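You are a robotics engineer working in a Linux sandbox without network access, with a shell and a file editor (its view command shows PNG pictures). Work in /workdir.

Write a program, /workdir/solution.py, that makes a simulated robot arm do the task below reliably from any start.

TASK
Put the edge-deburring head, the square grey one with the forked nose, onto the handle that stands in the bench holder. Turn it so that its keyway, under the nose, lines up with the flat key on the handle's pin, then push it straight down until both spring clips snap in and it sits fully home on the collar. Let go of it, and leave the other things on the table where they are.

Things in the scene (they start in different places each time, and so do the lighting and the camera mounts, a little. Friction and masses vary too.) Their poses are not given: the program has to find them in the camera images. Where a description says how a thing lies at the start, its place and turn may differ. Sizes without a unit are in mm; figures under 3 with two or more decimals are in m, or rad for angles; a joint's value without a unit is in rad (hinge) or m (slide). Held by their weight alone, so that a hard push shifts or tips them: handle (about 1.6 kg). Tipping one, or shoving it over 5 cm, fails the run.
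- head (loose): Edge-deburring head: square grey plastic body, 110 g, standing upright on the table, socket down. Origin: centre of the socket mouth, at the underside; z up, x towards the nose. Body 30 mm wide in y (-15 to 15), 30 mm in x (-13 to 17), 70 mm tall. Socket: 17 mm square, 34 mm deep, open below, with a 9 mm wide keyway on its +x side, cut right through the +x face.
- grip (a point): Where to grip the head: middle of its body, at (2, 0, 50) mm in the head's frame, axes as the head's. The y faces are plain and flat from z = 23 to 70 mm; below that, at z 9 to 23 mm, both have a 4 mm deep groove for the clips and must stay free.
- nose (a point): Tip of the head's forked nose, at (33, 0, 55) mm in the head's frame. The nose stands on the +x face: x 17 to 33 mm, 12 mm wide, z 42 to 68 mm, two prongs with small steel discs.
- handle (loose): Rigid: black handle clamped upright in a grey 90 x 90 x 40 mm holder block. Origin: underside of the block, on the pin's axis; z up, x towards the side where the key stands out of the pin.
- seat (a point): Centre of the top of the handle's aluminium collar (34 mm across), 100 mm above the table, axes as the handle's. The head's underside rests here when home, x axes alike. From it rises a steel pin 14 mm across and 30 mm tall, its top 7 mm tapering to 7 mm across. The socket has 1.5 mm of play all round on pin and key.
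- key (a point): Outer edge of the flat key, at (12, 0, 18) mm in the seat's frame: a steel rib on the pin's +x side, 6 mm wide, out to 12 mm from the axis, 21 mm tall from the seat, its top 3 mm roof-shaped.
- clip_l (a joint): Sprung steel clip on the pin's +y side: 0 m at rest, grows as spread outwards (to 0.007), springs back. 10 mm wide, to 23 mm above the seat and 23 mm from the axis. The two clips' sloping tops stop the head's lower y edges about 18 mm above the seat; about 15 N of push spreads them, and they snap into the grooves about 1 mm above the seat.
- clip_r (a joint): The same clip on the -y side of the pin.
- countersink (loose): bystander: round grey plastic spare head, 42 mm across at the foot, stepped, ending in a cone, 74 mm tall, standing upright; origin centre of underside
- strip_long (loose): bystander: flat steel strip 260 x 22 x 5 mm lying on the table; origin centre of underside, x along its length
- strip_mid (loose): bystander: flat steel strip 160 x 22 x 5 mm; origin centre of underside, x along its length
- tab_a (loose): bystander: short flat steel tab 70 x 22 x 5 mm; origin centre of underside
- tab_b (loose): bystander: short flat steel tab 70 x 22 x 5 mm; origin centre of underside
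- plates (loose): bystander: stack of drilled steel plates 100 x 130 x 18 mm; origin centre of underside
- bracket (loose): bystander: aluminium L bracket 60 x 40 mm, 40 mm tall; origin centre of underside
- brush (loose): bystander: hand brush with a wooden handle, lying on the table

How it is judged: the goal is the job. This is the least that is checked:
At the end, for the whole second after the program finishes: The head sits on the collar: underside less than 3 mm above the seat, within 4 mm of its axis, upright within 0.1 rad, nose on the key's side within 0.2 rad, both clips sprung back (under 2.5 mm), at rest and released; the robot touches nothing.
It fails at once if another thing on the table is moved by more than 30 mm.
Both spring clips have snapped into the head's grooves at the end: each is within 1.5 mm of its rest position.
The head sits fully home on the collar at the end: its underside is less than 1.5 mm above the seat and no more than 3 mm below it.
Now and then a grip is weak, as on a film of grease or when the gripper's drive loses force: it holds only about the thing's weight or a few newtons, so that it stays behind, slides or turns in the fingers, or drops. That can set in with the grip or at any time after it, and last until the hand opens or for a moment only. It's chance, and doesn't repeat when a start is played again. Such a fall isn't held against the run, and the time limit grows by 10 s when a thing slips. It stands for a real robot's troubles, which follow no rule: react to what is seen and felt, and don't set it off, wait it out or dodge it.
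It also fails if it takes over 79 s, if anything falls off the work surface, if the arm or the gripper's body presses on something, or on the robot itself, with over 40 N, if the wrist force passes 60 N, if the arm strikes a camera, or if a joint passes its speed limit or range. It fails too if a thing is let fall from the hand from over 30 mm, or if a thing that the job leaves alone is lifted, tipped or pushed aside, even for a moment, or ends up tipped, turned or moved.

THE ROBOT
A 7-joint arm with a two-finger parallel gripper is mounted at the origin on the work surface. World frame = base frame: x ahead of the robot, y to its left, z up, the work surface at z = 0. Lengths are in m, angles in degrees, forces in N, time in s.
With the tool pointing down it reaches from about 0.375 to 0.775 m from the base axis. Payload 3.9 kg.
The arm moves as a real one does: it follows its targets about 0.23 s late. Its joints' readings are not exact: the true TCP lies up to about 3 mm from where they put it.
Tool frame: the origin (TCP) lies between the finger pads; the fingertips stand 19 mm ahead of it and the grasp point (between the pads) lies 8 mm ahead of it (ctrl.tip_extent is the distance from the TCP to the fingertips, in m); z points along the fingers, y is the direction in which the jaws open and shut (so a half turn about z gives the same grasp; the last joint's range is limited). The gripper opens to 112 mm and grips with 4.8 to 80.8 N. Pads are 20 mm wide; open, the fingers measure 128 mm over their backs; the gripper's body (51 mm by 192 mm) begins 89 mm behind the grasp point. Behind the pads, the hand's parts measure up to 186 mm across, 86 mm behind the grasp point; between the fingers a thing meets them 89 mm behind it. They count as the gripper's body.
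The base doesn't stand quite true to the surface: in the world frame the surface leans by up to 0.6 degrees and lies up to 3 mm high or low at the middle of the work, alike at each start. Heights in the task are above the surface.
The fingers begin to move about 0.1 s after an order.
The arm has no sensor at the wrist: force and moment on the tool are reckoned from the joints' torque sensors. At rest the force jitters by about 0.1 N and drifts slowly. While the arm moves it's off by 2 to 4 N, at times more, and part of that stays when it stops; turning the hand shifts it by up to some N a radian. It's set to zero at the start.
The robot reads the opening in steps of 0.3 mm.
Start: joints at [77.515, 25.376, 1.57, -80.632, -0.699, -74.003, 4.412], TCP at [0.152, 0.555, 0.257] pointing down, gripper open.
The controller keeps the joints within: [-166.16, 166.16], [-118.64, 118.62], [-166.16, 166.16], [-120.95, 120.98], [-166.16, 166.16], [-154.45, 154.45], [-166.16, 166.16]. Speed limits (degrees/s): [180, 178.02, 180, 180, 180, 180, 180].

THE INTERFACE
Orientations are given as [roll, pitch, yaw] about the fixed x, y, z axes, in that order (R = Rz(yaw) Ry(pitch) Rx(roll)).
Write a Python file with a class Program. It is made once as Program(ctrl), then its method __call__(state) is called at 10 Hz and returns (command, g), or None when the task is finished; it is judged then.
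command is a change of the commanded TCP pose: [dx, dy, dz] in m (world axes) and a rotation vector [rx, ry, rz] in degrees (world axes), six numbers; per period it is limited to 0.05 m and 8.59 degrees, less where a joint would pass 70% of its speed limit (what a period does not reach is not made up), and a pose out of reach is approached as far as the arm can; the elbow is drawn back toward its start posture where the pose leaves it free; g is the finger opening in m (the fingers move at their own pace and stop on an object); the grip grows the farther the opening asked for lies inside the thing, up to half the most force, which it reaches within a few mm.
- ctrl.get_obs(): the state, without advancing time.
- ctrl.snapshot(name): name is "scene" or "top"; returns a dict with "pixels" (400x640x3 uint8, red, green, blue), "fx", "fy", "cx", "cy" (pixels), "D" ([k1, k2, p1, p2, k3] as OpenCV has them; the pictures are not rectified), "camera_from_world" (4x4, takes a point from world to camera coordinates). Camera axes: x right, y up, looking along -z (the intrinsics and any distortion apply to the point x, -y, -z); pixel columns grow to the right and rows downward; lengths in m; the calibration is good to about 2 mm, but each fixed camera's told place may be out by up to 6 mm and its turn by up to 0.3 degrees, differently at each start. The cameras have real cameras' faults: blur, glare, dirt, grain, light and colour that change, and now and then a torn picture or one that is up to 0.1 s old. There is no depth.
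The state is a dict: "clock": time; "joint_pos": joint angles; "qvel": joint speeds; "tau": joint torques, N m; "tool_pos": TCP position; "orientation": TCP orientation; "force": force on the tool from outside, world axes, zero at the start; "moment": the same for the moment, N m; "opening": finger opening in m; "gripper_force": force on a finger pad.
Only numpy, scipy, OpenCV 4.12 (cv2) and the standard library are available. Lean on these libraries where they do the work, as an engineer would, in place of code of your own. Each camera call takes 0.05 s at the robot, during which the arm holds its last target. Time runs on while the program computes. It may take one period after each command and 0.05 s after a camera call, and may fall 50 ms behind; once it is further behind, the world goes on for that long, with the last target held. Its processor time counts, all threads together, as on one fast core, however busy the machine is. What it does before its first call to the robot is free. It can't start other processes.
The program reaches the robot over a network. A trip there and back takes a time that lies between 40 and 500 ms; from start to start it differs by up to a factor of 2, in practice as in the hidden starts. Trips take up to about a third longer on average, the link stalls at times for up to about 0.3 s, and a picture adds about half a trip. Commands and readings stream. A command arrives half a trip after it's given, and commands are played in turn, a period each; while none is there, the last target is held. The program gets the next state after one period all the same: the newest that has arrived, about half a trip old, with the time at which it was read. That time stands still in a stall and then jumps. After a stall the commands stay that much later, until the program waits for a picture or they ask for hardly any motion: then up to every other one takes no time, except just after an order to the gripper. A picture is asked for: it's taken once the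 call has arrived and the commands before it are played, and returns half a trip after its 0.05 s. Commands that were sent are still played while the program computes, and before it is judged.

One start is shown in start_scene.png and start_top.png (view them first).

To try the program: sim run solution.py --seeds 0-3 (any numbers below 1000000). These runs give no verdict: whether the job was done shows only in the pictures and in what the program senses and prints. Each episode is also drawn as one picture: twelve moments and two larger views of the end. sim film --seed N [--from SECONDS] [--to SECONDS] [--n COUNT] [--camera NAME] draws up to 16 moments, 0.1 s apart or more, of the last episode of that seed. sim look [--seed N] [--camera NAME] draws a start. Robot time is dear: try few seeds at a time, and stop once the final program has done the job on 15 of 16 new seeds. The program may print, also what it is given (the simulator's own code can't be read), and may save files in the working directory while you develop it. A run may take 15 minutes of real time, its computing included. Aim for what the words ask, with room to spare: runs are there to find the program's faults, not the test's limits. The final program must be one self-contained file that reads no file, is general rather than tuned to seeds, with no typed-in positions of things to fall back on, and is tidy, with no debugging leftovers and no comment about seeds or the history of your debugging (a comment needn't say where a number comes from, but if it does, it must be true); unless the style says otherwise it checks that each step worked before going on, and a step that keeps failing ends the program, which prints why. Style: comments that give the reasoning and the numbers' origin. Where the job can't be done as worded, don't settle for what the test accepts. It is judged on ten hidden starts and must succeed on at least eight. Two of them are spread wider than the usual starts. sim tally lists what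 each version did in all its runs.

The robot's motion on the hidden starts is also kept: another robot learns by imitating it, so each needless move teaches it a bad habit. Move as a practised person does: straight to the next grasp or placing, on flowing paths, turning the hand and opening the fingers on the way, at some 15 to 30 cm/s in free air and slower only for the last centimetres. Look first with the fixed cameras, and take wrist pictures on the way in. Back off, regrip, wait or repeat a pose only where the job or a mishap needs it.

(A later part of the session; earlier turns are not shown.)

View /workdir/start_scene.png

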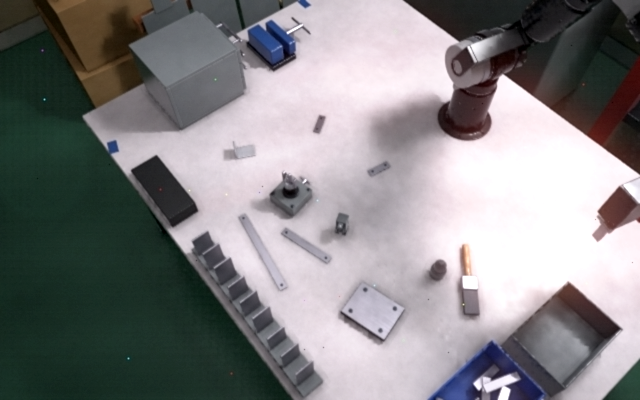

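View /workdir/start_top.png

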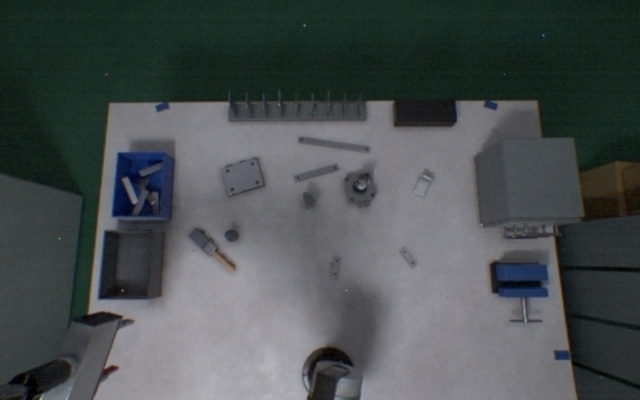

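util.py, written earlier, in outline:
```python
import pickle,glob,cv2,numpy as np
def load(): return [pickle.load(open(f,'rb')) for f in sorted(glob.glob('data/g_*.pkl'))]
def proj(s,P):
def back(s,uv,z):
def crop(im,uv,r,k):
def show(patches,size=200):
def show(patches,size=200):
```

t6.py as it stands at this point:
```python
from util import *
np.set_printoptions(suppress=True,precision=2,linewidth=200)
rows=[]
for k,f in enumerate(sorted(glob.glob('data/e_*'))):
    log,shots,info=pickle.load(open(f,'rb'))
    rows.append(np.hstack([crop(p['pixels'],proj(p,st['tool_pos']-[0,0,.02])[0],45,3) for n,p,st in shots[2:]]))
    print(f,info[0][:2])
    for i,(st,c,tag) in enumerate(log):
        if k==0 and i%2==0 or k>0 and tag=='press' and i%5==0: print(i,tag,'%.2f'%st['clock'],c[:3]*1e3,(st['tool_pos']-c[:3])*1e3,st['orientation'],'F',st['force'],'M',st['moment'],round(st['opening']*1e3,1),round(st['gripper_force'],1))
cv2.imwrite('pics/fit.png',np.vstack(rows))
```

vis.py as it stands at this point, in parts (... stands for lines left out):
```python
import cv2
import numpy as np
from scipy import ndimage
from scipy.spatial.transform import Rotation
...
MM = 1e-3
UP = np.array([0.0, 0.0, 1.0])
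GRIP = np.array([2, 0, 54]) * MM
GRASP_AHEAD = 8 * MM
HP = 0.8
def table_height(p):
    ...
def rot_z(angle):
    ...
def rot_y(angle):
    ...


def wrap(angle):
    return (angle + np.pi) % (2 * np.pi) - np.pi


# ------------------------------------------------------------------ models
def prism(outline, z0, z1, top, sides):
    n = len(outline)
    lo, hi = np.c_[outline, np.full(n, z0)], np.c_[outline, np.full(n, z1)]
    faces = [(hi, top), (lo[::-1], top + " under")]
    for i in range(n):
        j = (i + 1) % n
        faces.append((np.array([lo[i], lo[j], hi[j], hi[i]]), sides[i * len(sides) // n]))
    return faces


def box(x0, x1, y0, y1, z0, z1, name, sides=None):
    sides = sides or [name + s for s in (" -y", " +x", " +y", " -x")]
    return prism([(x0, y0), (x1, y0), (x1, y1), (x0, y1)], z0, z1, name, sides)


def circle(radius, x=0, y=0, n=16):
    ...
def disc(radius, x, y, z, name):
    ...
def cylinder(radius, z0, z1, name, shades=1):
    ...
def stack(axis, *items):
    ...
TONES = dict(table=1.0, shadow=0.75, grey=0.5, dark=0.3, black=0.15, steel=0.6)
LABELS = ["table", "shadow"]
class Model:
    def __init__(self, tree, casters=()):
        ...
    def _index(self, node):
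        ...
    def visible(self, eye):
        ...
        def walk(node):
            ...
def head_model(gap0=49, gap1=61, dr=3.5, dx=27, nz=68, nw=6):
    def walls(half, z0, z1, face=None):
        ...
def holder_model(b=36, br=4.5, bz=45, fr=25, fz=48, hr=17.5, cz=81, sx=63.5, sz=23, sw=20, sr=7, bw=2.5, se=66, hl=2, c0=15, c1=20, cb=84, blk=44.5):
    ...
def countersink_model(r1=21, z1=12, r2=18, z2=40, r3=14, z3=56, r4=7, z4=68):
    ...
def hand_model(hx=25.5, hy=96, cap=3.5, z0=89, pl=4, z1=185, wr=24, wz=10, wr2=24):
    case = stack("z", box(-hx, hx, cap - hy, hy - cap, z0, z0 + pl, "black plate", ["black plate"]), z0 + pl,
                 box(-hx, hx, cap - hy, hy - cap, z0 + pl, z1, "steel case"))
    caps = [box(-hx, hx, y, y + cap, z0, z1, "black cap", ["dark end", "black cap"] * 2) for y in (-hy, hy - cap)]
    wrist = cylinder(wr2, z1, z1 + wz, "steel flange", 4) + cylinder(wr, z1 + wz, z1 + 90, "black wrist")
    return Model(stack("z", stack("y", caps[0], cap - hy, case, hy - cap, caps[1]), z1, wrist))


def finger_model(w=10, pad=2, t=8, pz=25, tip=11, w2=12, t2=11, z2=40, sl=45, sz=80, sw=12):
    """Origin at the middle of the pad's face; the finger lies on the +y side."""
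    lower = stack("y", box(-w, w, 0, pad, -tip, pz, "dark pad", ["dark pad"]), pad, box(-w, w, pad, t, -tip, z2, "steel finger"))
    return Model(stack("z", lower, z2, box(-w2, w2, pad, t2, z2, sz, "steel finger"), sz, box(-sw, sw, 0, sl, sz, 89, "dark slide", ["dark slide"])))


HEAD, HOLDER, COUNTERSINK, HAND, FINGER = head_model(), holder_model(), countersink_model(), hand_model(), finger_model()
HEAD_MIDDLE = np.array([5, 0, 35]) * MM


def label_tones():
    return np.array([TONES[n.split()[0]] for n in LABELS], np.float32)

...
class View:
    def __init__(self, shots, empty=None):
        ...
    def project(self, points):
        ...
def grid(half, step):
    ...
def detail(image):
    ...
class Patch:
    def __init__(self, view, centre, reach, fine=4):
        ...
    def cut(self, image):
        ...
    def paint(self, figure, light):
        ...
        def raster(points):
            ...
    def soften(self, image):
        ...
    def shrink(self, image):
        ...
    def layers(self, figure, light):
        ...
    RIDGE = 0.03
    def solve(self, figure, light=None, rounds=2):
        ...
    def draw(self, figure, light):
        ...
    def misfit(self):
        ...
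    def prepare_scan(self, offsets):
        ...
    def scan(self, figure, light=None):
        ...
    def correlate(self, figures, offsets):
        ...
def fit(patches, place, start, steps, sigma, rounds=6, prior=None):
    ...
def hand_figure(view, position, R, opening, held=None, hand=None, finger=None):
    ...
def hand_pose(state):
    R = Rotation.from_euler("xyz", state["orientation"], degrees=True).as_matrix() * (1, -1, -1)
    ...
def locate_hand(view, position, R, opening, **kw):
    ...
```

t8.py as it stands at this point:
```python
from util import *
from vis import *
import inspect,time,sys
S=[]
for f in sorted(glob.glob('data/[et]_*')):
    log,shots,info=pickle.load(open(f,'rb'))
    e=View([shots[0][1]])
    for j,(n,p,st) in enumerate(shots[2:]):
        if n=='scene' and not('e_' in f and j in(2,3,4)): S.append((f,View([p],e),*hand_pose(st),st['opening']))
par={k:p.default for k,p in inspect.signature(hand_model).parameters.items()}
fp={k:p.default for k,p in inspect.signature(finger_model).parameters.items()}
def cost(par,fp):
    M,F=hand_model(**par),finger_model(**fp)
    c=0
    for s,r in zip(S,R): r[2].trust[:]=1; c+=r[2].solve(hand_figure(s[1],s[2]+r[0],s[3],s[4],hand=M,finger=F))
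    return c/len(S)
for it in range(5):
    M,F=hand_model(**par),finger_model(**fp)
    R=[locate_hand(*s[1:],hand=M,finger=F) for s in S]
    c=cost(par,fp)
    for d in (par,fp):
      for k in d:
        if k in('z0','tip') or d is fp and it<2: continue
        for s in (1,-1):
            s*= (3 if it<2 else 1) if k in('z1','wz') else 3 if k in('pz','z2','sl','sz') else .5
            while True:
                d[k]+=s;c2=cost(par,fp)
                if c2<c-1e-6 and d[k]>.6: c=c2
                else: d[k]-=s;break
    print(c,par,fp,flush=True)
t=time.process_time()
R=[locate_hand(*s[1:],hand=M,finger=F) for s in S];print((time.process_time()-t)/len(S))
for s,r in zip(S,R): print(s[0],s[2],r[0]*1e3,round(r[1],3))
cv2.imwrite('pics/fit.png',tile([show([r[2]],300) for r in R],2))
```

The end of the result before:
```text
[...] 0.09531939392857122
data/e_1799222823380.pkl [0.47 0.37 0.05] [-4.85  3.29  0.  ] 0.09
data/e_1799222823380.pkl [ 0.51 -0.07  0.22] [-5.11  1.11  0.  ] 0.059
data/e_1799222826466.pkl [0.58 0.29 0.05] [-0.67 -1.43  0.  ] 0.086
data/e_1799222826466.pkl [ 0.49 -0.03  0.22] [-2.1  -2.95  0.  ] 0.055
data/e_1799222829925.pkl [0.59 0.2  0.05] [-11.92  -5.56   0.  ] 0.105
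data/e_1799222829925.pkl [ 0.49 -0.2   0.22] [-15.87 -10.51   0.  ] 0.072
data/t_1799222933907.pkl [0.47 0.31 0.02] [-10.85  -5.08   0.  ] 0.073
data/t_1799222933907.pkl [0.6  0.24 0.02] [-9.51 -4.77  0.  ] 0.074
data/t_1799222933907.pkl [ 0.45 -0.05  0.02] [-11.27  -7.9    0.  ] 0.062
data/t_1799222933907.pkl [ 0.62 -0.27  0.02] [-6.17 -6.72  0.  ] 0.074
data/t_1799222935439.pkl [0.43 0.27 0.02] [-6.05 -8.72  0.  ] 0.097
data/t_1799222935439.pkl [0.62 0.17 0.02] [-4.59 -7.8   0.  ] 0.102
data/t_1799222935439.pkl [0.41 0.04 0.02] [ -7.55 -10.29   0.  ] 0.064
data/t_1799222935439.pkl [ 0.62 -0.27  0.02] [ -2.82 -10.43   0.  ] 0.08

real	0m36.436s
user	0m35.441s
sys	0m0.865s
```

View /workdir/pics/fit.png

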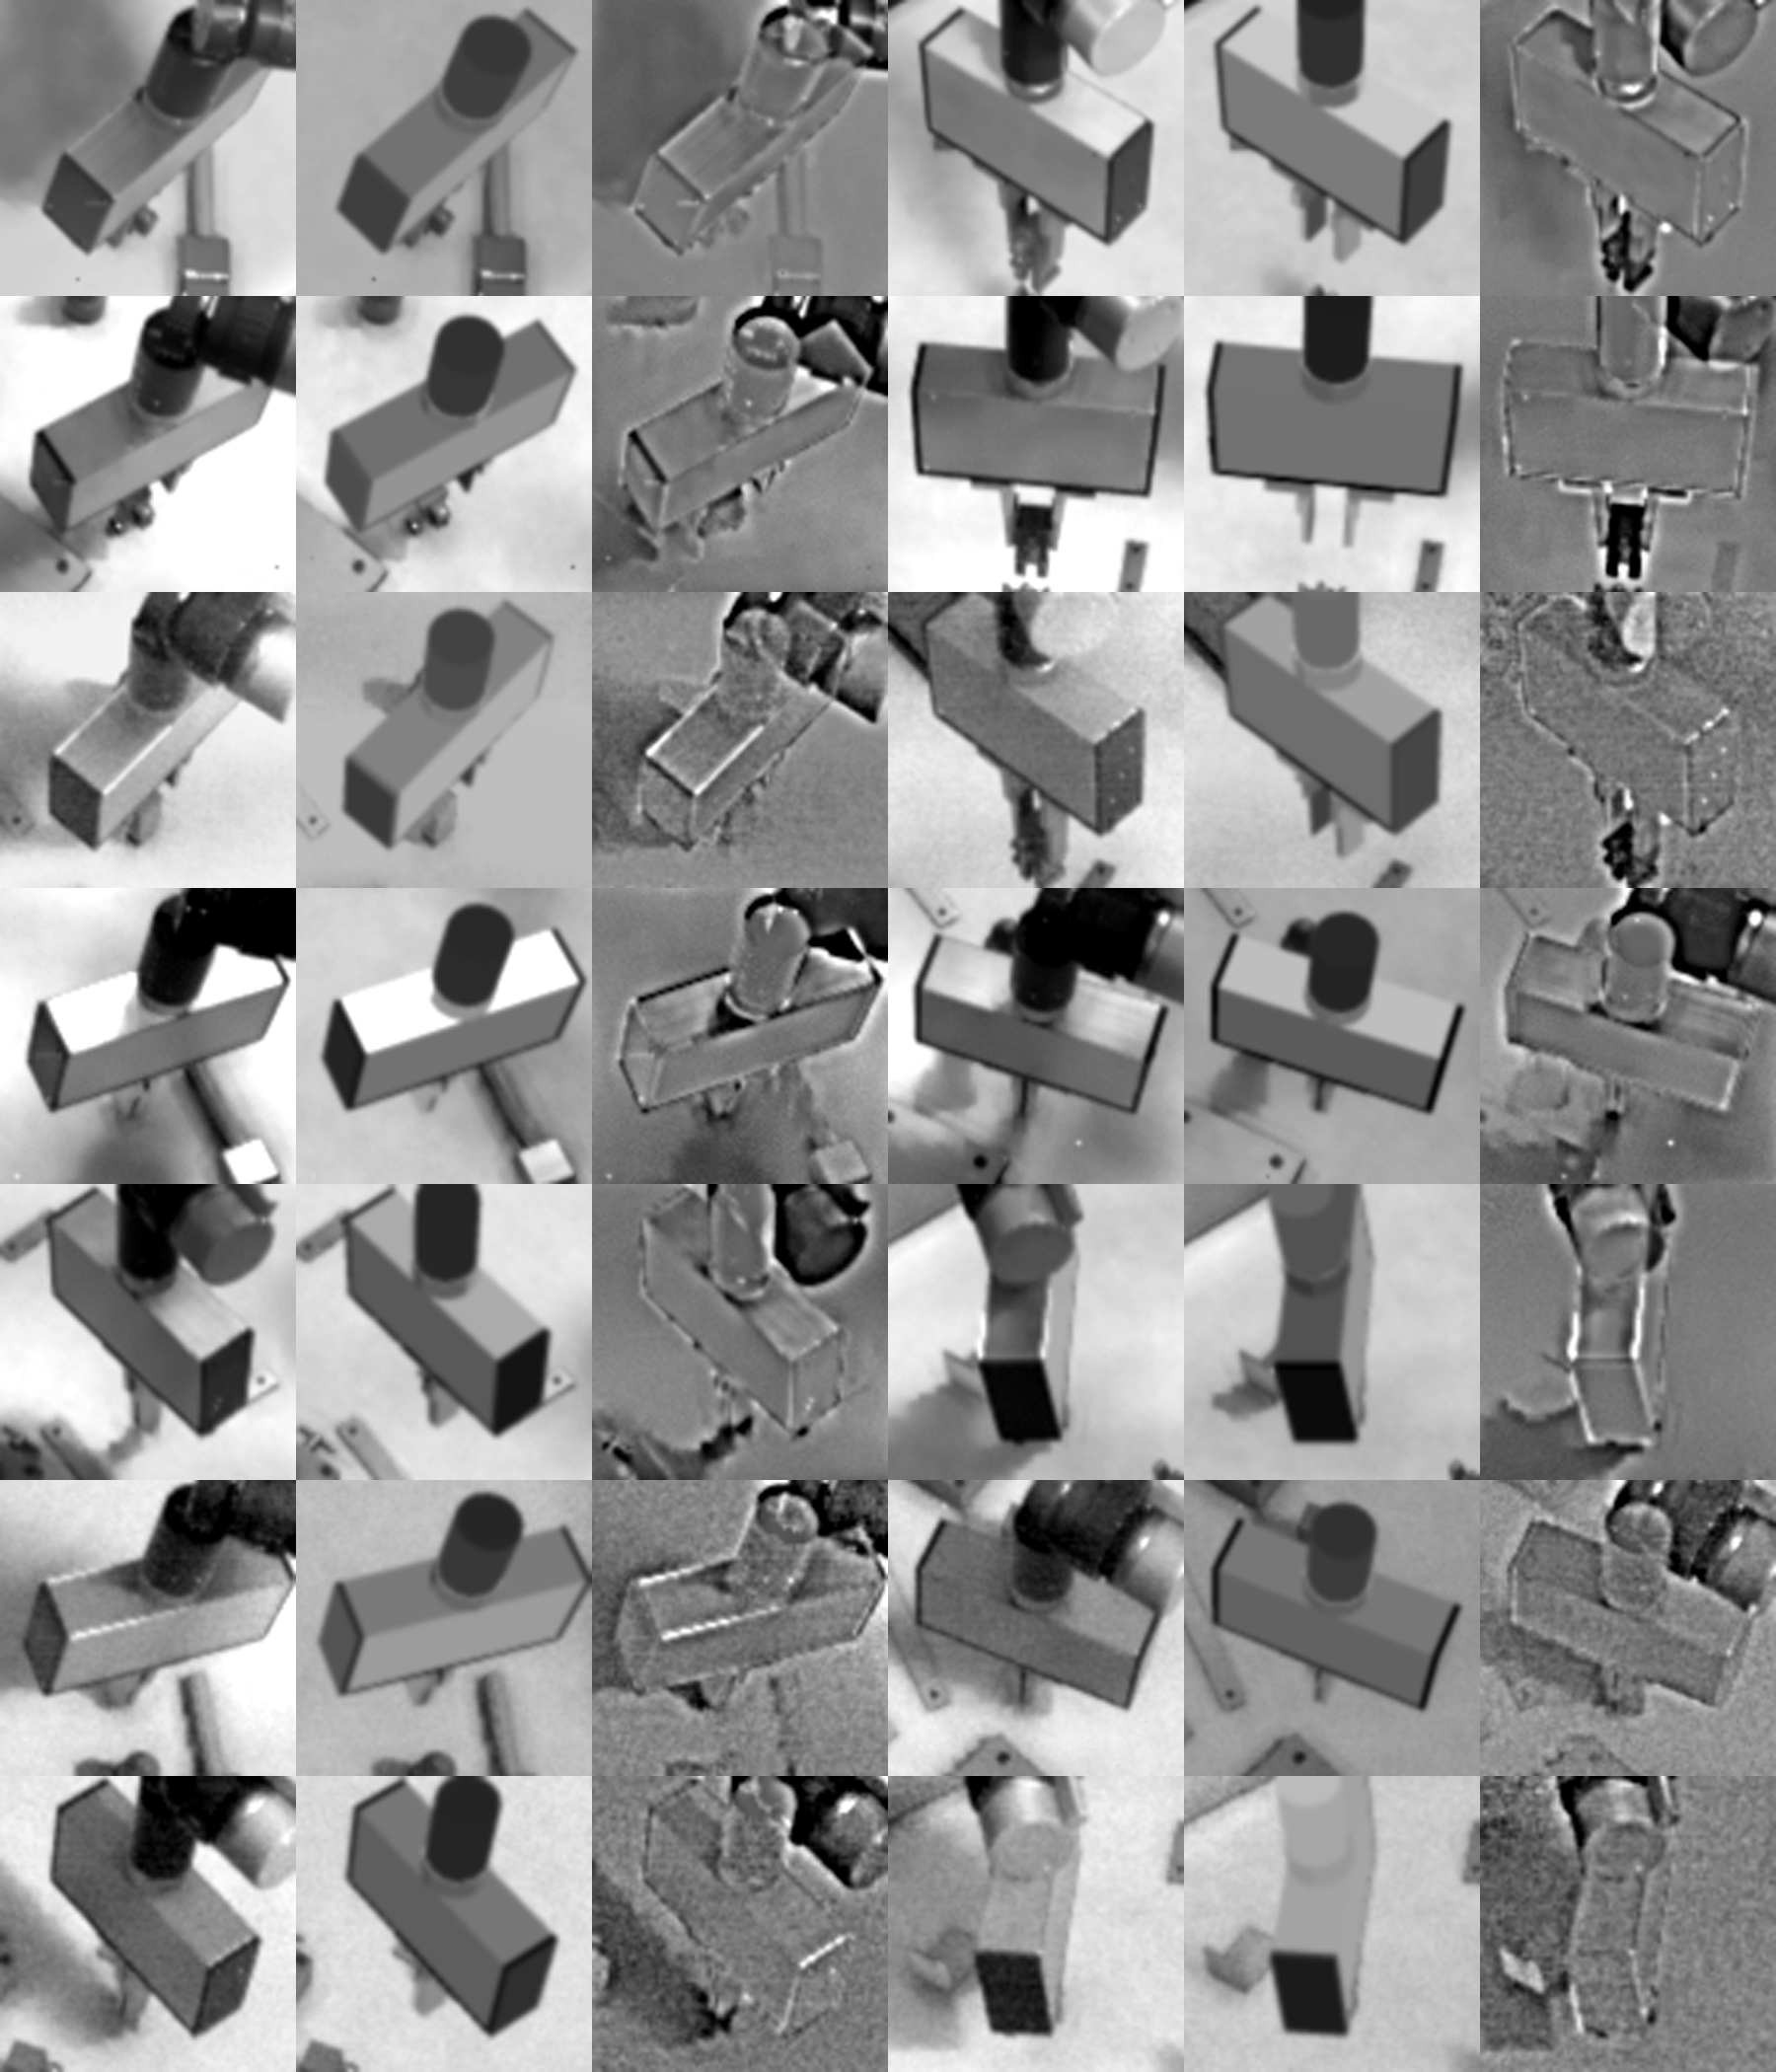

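```bash
cd /workdir; sed -i 's/^def hand_model.*/def hand_model(hx=25, hy=96, cap=4.5, z0=89, pl=3, z1=189, wr=24.5, wz=20, wr2=26):/' vis.py
cat > t9.py <<'E'
from util import *
from vis import *
o=[]
for f in sorted(glob.glob('data/e_*')):
    log,shots,info=pickle.load(open(f,'rb'))
    e=View([shots[0][1]]);n,p,st=shots[-1];v=View([p],e);pos,R=hand_pose(st)
    if abs(wrap(np.radians(st['orientation'][2])-info[0][2]))>1: R=R*(-1,-1,1)
    d=locate_hand(v,pos,R,.03)[0]
    def place(x,i):
        q=pos+np.r_[x[:2],0]
        return hand_figure(v,q,R,.03,(HEAD,q+R@(np.r_[x[2],0,0]-GRIP),R))[:3]+[(HAND,pos+d,R)],None
    P=Patch(v,pos+d-[0,0,.01],.06)
    res=[fit([P],place,np.r_[d[:2]+s*np.array([.6,.8]),0],[MM]*3,[.02,.02,.005],10) for s in(0,.004,.008,.012)]
    for x,m in res: print(d*1e3,x*1e3,m)
    x=min(res,key=lambda r:r[1])[0];P.solve(*place(x,0));o.append(show([P],450))
cv2.imwrite('pics/fit.png',tile(o,1))
E
export OPENBLAS_NUM_THREADS=1; time python3 t9.py
```

View /workdir/pics/fit.png

```text
[-4.97  1.24  0.  ] [ 0.42  7.62 -3.57] 0.04204258177034724
[-4.97  1.24  0.  ] [ 0.76  8.07 -3.94] 0.04186945908586722
[-4.97  1.24  0.  ] [ 1.32  8.69 -4.2 ] 0.041102478264276404
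[-4.97  1.24  0.  ] [ 2.83 10.51 -5.69] 0.04034063497635201
[-1.87 -2.77  0.  ] [ 2.99  3.95 -4.41] 0.044259881698282974
[-1.87 -2.77  0.  ] [ 3.61  4.67 -5.18] 0.04417544096438263
[-1.87 -2.77  0.  ] [ 5.63  6.95 -8.33] 0.04269978851816443
[-1.87 -2.77  0.  ] [ 6.72  8.16 -9.8 ] 0.04191744910858177
[-15.63 -10.43   0.  ] [-10.29  -2.27  -3.17] 0.0507900793307357
[-15.63 -10.43   0.  ] [-10.19  -2.24  -3.21] 0.05110228848373179
[-15.63 -10.43   0.  ] [-10.53  -2.52  -2.96] 0.05049049757680074
[-15.63 -10.43   0.  ] [-9.32 -1.46 -3.83] 0.05170317497164421

real	0m1.548s
user	0m1.264s
sys	0m0.237s
```

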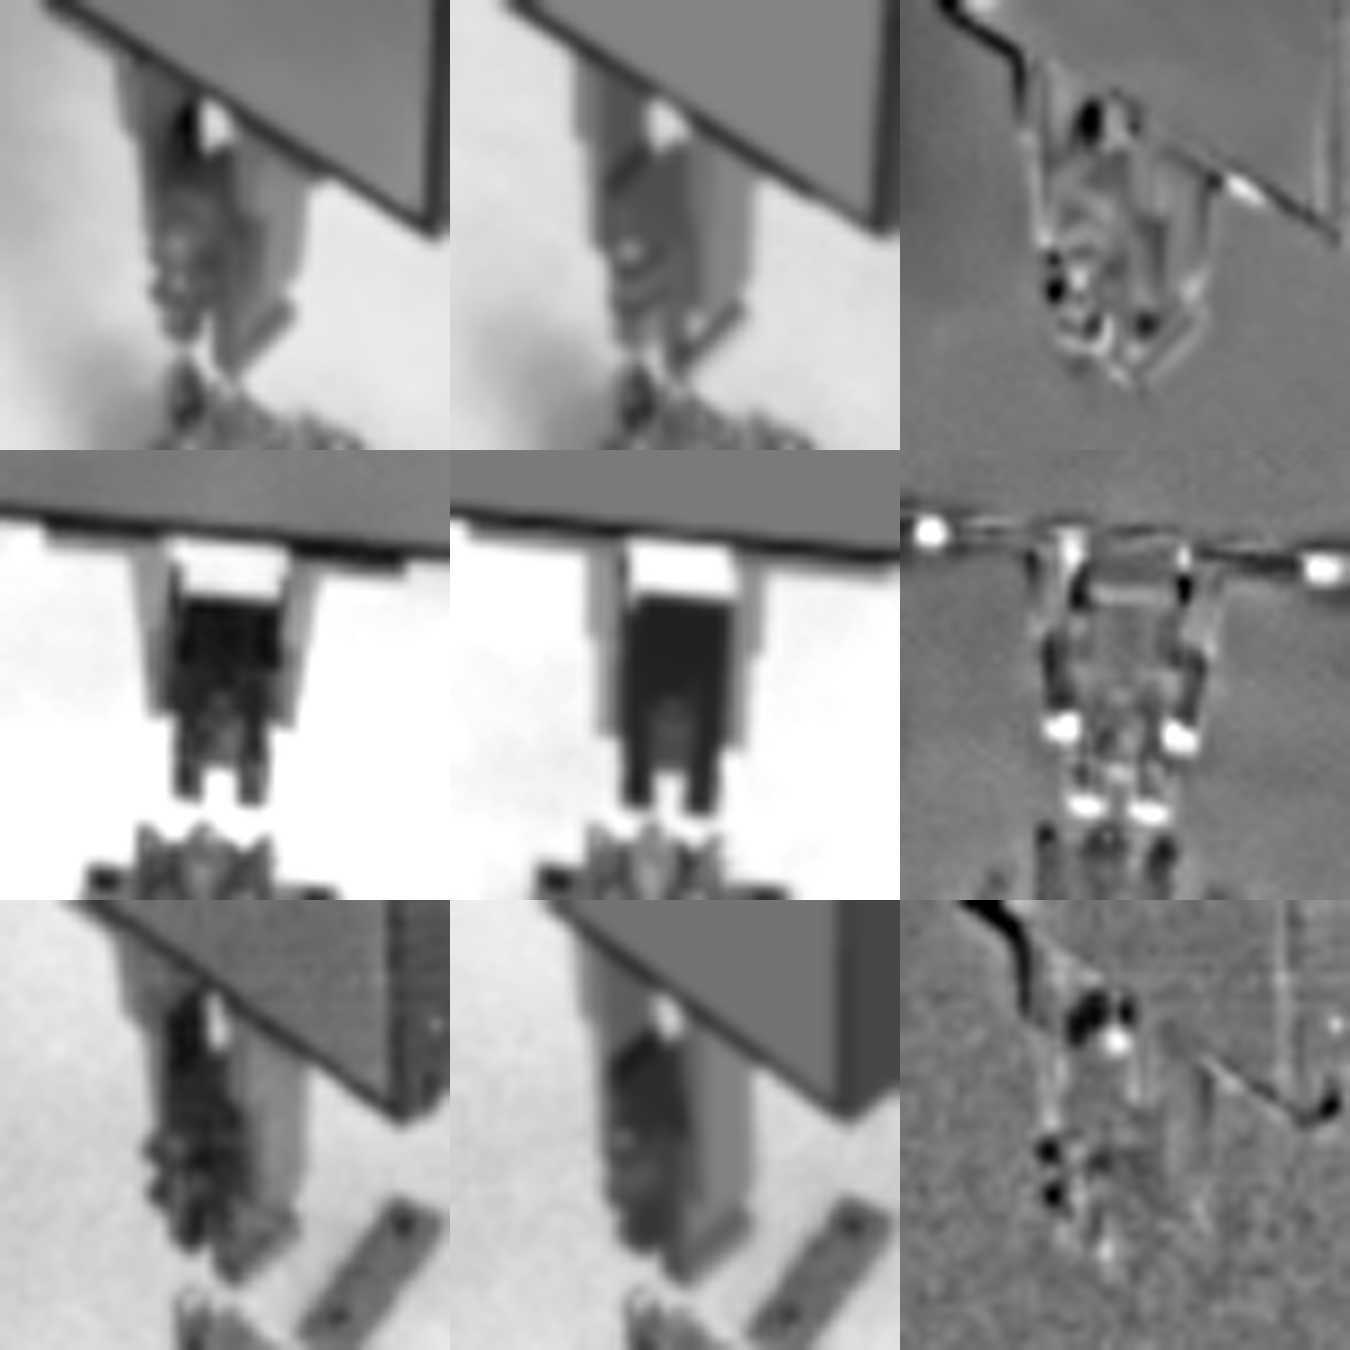

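```bash
cd /workdir; python3 - <<'E'
s=open('vis.py').read()
s=s.replace('''def prism(outline, z0, z1, top, sides):
    n = len(outline)
    lo, hi = np.c_[outline, np.full(n, z0)], np.c_[outline, np.full(n, z1)]''','''def prism(outline, z0, z1, top, sides, upper=None):
    n = len(outline)
    lo, hi = np.c_[outline, np.full(n, z0)], np.c_[upper or outline, np.full(n, z1)]''')
s=s.replace('''def box(x0''','''def rectangle(x0, x1, y0, y1):
    return [(x0, y0), (x1, y0), (x1, y1), (x0, y1)]


def box(x0''').replace("prism([(x0, y0), (x1, y0), (x1, y1), (x0, y1)], z0","prism(rectangle(x0, x1, y0, y1), z0")
a=s.index('def finger_model');b=s.index('HEAD, HOLDER, COUNTERSINK')
s=s[:a]+'''def finger_model(pw=10, w=10, pad=2, t=8, pz=45, tip=11, w2=14, t2=14, sl=30, sz=75, sw=15, s0=2):
    """Origin at the middle of the pad's face; the finger lies on the +y side."""
    blade = prism(rectangle(-w, w, pad, t), -tip, sz, "steel finger",
                  ["steel inner", "steel edge", "steel back", "steel edge"], rectangle(-w2, w2, pad, t2))
    lower = stack("y", box(-pw, pw, 0, pad, -tip, pz, "dark pad", ["dark pad"]), pad, blade)
    return Model(stack("z", lower, sz, box(-sw, sw, s0, sl, sz, 100, "dark slide", ["dark slide"])))


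'''+s[b:]
open('vis.py','w').write(s)
E
cat > t10.py <<'E'
from util import *
from vis import *
import inspect,time,sys
S=[]
for f in sorted(glob.glob('data/[et]_*')):
    log,shots,info=pickle.load(open(f,'rb'))
    e=View([shots[0][1]])
    for j,(n,p,st) in enumerate(shots[2:]):
        if n=='scene' and not('e_' in f and j in(2,3,4)):
            pos,R=hand_pose(st)
            if abs(wrap(np.radians(st['orientation'][2])-info[0][2]))>1.57: R=R*(-1,-1,1)
            v=View([p],e);d=locate_hand(v,pos,R,st['opening'])[0]
            S.append(dict(v=v,pos=pos+d,R=R,op=st['opening'],held=abs(st['opening']-.03)<.002,a=0,P=Patch(v,pos+d+[0,0,.01],.07)))
fp={k:p.default for k,p in inspect.signature(finger_model).parameters.items()};fp['dz']=float(sys.argv[1])
def one(s,F):
    q=s['pos']-fp['dz']*MM*UP;R=s['R'];s['P'].trust[:]=1
    return s['P'].solve(hand_figure(s['v'],q,R,s['op'],(HEAD,q+R@(np.r_[s['a']-2,0,-52.5]*MM),R) if s['held'] else None,finger=F)[:-1]+[(HAND,s['pos'],R)])
mk=lambda:finger_model(**{k:v for k,v in fp.items() if k!='dz'})
def cost():
    F=mk();return np.mean([one(s,F) for s in S])
for it in range(5):
    F=mk()
    for s in S:
        if s['held']:
            r=[]
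            for a in np.arange(-8,8,.5): s['a']=a;r.append((one(s,F),a))
            s['a']=min(r)[1]
    c=cost()
    for k in fp:
        if k in('tip',): continue
        for s in (1,-1):
            s*= 2 if k in('pz','sl','sz') else .5
            while True:
                fp[k]+=s;c2=cost()
                if c2<c-1e-6 and fp[k]>.6: c=c2
                else: fp[k]-=s;break
print(c,fp,[s['a'] for s in S if s['held']],flush=True)
cost();cv2.imwrite('pics/fit.png',tile([show([s['P']],300) for s in S[:10]],2))
E
export OPENBLAS_NUM_THREADS=1; for d in 2 7 12; do python3 t10.py $d & done; wait
```

View /workdir/pics/fit.png

```text
0.05786284914324619 {'pw': 11.5, 'w': 10.5, 'pad': 2.5, 't': 7.5, 'pz': 37, 'tip': 11, 'w2': 16.5, 't2': 12.0, 'sl': 38, 'sz': 73, 'sw': 17.5, 's0': 4.0, 'dz': 5.5} [np.float64(0.0), np.float64(1.5), np.float64(-1.0)]
0.056921884768907964 {'pw': 10.5, 'w': 10.0, 'pad': 3.5, 't': 7.0, 'pz': 43, 'tip': 11, 'w2': 16.5, 't2': 12.5, 'sl': 36, 'sz': 79, 'sw': 17.5, 's0': 2.5, 'dz': 12.0} [np.float64(-3.0), np.float64(-4.0), np.float64(-2.0)]
0.05750087062231657 {'pw': 11.5, 'w': 10.0, 'pad': 2.0, 't': 7.5, 'pz': 41, 'tip': 11, 'w2': 17.0, 't2': 12.0, 'sl': 36, 'sz': 75, 'sw': 18.0, 's0': 4.0, 'dz': 7.0} [np.float64(-0.5), np.float64(0.0), np.float64(-1.5)]
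```

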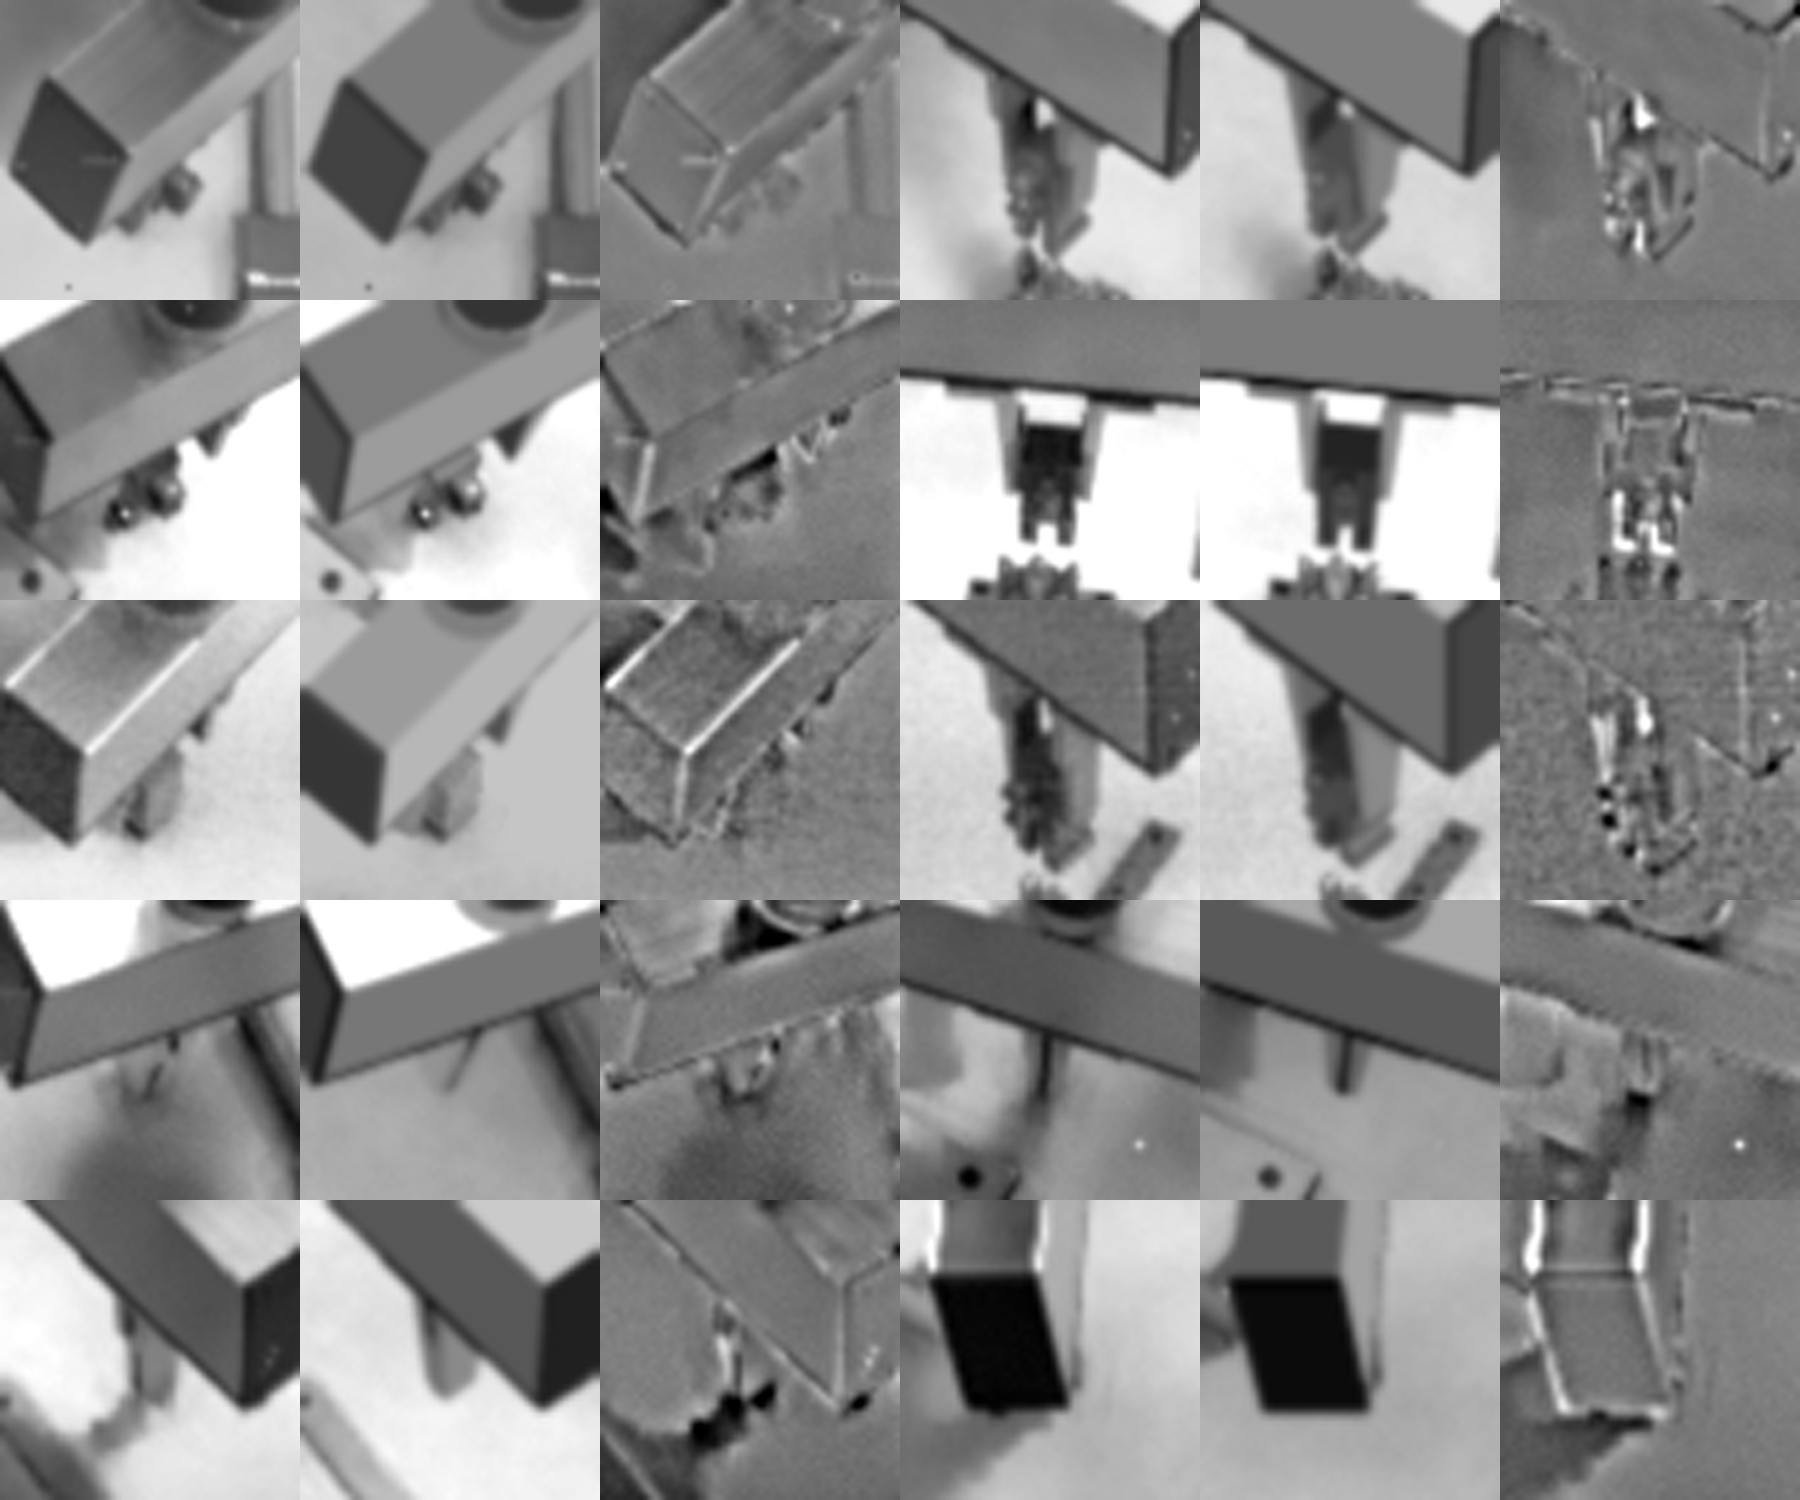

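```bash
cd /workdir; cat > t11.py <<'E'
from util import *
for f in sorted(glob.glob('data/t_*')):
    log,shots,info=pickle.load(open(f,'rb'))
    F=np.array([l[0]['force'][2] for l in log]);z=np.array([l[1][2] for l in log])
    idx=[i for i in range(1,len(F)) if F[i]>8>=F[i-1]]
    for i in idx[1:4:2]:
        print(f)
        for st,c,_ in log[i-6:i+14]: print('%.2f cmd %.1f z %.2f'%(st['clock'],c[2]*1e3,st['tool_pos'][2]*1e3),st['force'],st['moment'],(st['tool_pos']-c[:3])[:2]*1e3)
E
python3 t11.py
```

```text
data/t_1799222933907.pkl
18.96 cmd 19.0 z 21.83 [0.76 2.12 0.48] [ 0.29 -0.1  -0.01] [0.22 0.34]
19.06 cmd 18.7 z 21.35 [0.86 2.16 0.55] [ 0.28 -0.11 -0.01] [0.17 0.29]
19.16 cmd 18.4 z 21.00 [0.72 2.28 0.73] [ 0.3  -0.12 -0.01] [0.16 0.29]
19.26 cmd 18.1 z 20.67 [0.71 2.23 0.34] [ 0.31 -0.09 -0.01] [0.15 0.29]
19.36 cmd 17.8 z 20.60 [-0.84  2.06  4.29] [ 0.27  0.26 -0.02] [0.17 0.29]
19.46 cmd 17.8 z 20.59 [-2.29  1.82  6.65] [ 0.18  0.58 -0.01] [0.18 0.29]
19.55 cmd 17.8 z 20.56 [-2.27  2.09 10.82] [ 0.27  0.62 -0.01] [0.16 0.29]
19.66 cmd 17.8 z 20.55 [-3.87  1.73 13.43] [ 0.19  0.97 -0.01] [0.18 0.29]
19.76 cmd 17.8 z 20.54 [-4.15  1.95 16.54] [ 0.25  1.06 -0.02] [0.17 0.3 ]
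19.86 cmd 17.8 z 20.54 [-5.32  1.76 19.54] [ 0.18  1.33 -0.02] [0.18 0.3 ]
19.96 cmd 17.8 z 20.52 [-6.64  1.45 21.54] [ 0.12  1.61 -0.02] [0.18 0.31]
20.06 cmd 19.4 z 20.52 [-7.83  0.94 23.29] [ 0.03  1.88 -0.02] [0.19 0.3 ]
20.16 cmd 28.4 z 20.49 [-7.79  1.42 27.33] [ 0.12  1.89 -0.03] [0.17 0.31]
20.26 cmd 47.5 z 20.50 [-8.85  1.14 29.03] [ 0.04  2.14 -0.03] [0.18 0.3 ]
20.36 cmd 75.6 z 20.49 [-9.96  0.72 30.76] [-0.02  2.39 -0.02] [0.19 0.3 ]
20.46 cmd 108.9 z 20.48 [-10.77   0.58  32.38] [-0.08  2.62 -0.03] [0.18 0.31]
20.56 cmd 142.2 z 20.47 [-11.86   0.29  34.18] [-0.17  2.85 -0.02] [0.2 0.3]
20.66 cmd 170.3 z 20.52 [-3.99  2.36 22.5 ] [ 0.33  1.01 -0.03] [0.4  0.77]
20.76 cmd 189.4 z 22.80 [ 0.61  2.73 -1.84] [ 0.42 -0.1  -0.05] [0.12 3.  ]
20.86 cmd 198.4 z 36.45 [ 0.41  2.53 -0.74] [ 0.34 -0.07 -0.03] [0.97 8.5 ]
data/t_1799222933907.pkl
37.27 cmd 18.1 z 21.96 [ 2.96  5.55 -0.43] [ 0.82 -0.49 -0.33] [0.56 0.14]
37.27 cmd 17.8 z 21.96 [ 2.96  5.55 -0.43] [ 0.82 -0.49 -0.33] [0.56 0.14]
37.51 cmd 17.5 z 21.55 [ 3.06  5.58 -0.63] [ 0.83 -0.51 -0.33] [0.66 0.08]
37.61 cmd 17.2 z 21.44 [2.81 5.88 1.12] [ 0.92 -0.45 -0.35] [0.71 0.07]
37.71 cmd 16.9 z 21.41 [1.89 6.67 4.04] [ 1.09 -0.21 -0.35] [0.69 0.06]
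37.80 cmd 16.9 z 21.41 [1.31 7.24 6.63] [ 1.18 -0.09 -0.35] [0.7  0.07]
37.90 cmd 16.9 z 21.38 [0.35 7.76 9.54] [ 1.32  0.12 -0.34] [0.71 0.08]
38.00 cmd 16.9 z 21.38 [-0.57  8.39 13.07] [ 1.5   0.36 -0.35] [0.71 0.07]
38.11 cmd 16.9 z 21.36 [-1.58  9.35 16.87] [ 1.67  0.61 -0.35] [0.71 0.07]
38.21 cmd 16.9 z 21.35 [-2.78  9.93 20.5 ] [ 1.83  0.85 -0.35] [0.72 0.06]
38.31 cmd 16.9 z 21.33 [-3.57 10.65 24.02] [ 2.01  1.09 -0.35] [0.71 0.06]
38.41 cmd 17.2 z 21.33 [-4.6  11.17 27.17] [ 2.14  1.32 -0.34] [0.72 0.06]
38.51 cmd 18.6 z 21.30 [-5.75 12.03 30.17] [ 2.32  1.54 -0.35] [0.72 0.06]
38.61 cmd 21.8 z 21.29 [-6.99 12.89 34.23] [ 2.52  1.87 -0.35] [0.73 0.06]
38.71 cmd 26.4 z 21.27 [-8.23 13.89 37.86] [ 2.73  2.18 -0.35] [0.72 0.06]
38.81 cmd 31.9 z 21.27 [-9.08 14.46 40.41] [ 2.86  2.37 -0.35] [0.73 0.05]
38.90 cmd 37.4 z 21.26 [-8.88 14.41 40.8 ] [ 2.84  2.3  -0.36] [0.73 0.05]
39.01 cmd 42.0 z 21.26 [-7.79 13.97 41.27] [ 2.73  2.05 -0.36] [0.74 0.06]
39.11 cmd 45.2 z 21.26 [-5.24 12.69 40.09] [ 2.46  1.46 -0.36] [0.73 0.06]
39.21 cmd 46.6 z 21.35 [-0.66  8.42 16.96] [ 1.46  0.38 -0.35] [0.72 0.07]
data/t_1799222935439.pkl
19.32 cmd 19.0 z 23.36 [ 1.47 -0.79  0.37] [-0.21 -0.38  0.01] [0.8  0.51]
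19.40 cmd 18.7 z 23.00 [ 1.62 -0.78  0.58] [-0.2  -0.43 -0.01] [0.79 0.49]
19.51 cmd 18.4 z 21.84 [ 1.98 -1.25  0.46] [-0.34 -0.54  0.06] [0.45 0.41]
19.61 cmd 18.1 z 21.04 [ 2.41 -1.34  0.81] [-0.33 -0.61  0.02] [0.24 0.34]
19.72 cmd 17.8 z 20.60 [ 1.91 -1.13  4.46] [-0.24 -0.46 -0.02] [0.21 0.31]
19.82 cmd 17.8 z 20.58 [ 0.13 -1.42  7.95] [-0.3  -0.01 -0.01] [0.2  0.31]
19.92 cmd 17.8 z 20.56 [-1.71 -1.59 10.86] [-0.36  0.42 -0.01] [0.21 0.3 ]
20.02 cmd 17.8 z 20.55 [-2.06 -1.58 15.37] [-0.3   0.52 -0.  ] [0.21 0.33]
20.11 cmd 17.8 z 20.55 [-3.82 -1.69 17.8 ] [-0.34  0.87 -0.02] [0.22 0.33]
20.21 cmd 17.8 z 20.53 [-3.9  -1.08 22.34] [-0.23  0.92 -0.02] [0.22 0.32]
20.32 cmd 17.8 z 20.51 [-5.57 -1.52 25.05] [-0.33  1.35 -0.02] [0.21 0.33]
20.41 cmd 19.4 z 20.51 [-7.11 -1.65 27.02] [-0.38  1.66 -0.  ] [0.23 0.32]
20.57 cmd 28.4 z 20.47 [-7.83 -1.57 32.76] [-0.35  1.84 -0.02] [0.21 0.35]
20.67 cmd 47.5 z 20.47 [-9.38 -1.75 34.54] [-0.41  2.17 -0.02] [0.22 0.32]
20.77 cmd 75.6 z 20.46 [-10.45  -1.93  36.91] [-0.46  2.48 -0.  ] [0.23 0.34]
20.87 cmd 108.9 z 20.45 [-11.78  -2.16  38.74] [-0.5   2.78 -0.01] [0.24 0.32]
20.97 cmd 142.2 z 20.46 [-10.56  -1.75  38.29] [-0.42  2.48 -0.  ] [0.23 0.34]
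21.07 cmd 170.3 z 20.48 [-4.02 -0.85 30.76] [-0.19  0.99 -0.01] [0.54 0.53]
21.16 cmd 189.4 z 21.62 [ 3.77 -1.23  0.2 ] [-0.34 -0.79  0.01] [1.85 1.68]
21.27 cmd 198.4 z 33.31 [ 2.79 -0.56 -0.23] [-0.07 -0.75 -0.19] [2.83 3.41]
data/t_1799222935439.pkl
37.27 cmd 19.6 z 22.37 [ 3.83 -2.7  -0.2 ] [-0.85 -1.2  -0.83] [0.2  0.29]
37.37 cmd 19.3 z 22.16 [ 3.82 -2.71 -0.22] [-0.84 -1.17 -0.81] [0.21 0.28]
37.46 cmd 19.0 z 21.94 [ 3.62 -2.87  0.02] [-0.88 -1.18 -0.82] [0.22 0.26]
37.58 cmd 18.7 z 21.68 [ 4.1  -3.24 -0.07] [-0.97 -1.25 -0.86] [0.27 0.26]
37.67 cmd 18.4 z 21.45 [ 3.92 -3.17 -0.07] [-0.94 -1.26 -0.87] [0.29 0.26]
37.77 cmd 18.4 z 21.41 [ 2.39 -1.47  6.39] [-0.64 -0.87 -0.89] [0.3  0.23]
37.87 cmd 18.4 z 21.39 [ 0.72 -0.32 12.13] [-0.34 -0.49 -0.9 ] [0.32 0.24]
37.97 cmd 18.4 z 21.35 [-1.09  0.71 17.74] [-0.05 -0.07 -0.91] [0.31 0.23]
38.07 cmd 18.4 z 21.36 [ 0.52 -0.11 14.85] [-0.23 -0.42 -0.92] [0.3  0.25]
38.16 cmd 18.4 z 21.36 [-0.18  0.6  16.81] [-0.13 -0.29 -0.91] [0.32 0.25]
38.27 cmd 18.4 z 21.34 [-0.23  0.68 17.85] [-0.1  -0.23 -0.9 ] [0.3  0.25]
38.36 cmd 18.7 z 21.35 [-0.09  0.73 18.13] [-0.11 -0.25 -0.9 ] [0.31 0.25]
38.48 cmd 20.1 z 21.36 [-0.2   0.66 18.15] [-0.13 -0.29 -0.91] [0.3  0.24]
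38.58 cmd 23.3 z 21.36 [ 0.11  0.46 18.06] [-0.13 -0.31 -0.9 ] [0.3  0.23]
38.67 cmd 27.9 z 21.35 [-0.01  0.56 18.28] [-0.15 -0.32 -0.9 ] [0.3  0.25]
38.77 cmd 33.4 z 21.36 [ 0.37  0.41 17.94] [-0.16 -0.34 -0.89] [0.3  0.24]
38.87 cmd 38.9 z 21.36 [ 0.39  0.37 17.63] [-0.2  -0.38 -0.9 ] [0.3  0.24]
38.96 cmd 43.5 z 21.37 [ 0.96 -0.18 14.65] [-0.31 -0.54 -0.89] [0.3  0.24]
39.08 cmd 46.7 z 21.41 [ 3.47 -2.48  3.58] [-0.81 -1.13 -0.9 ] [0.29 0.25]
39.17 cmd 48.1 z 22.04 [ 4.03 -2.93 -0.45] [-0.91 -1.24 -0.87] [0.53 0.25]
```

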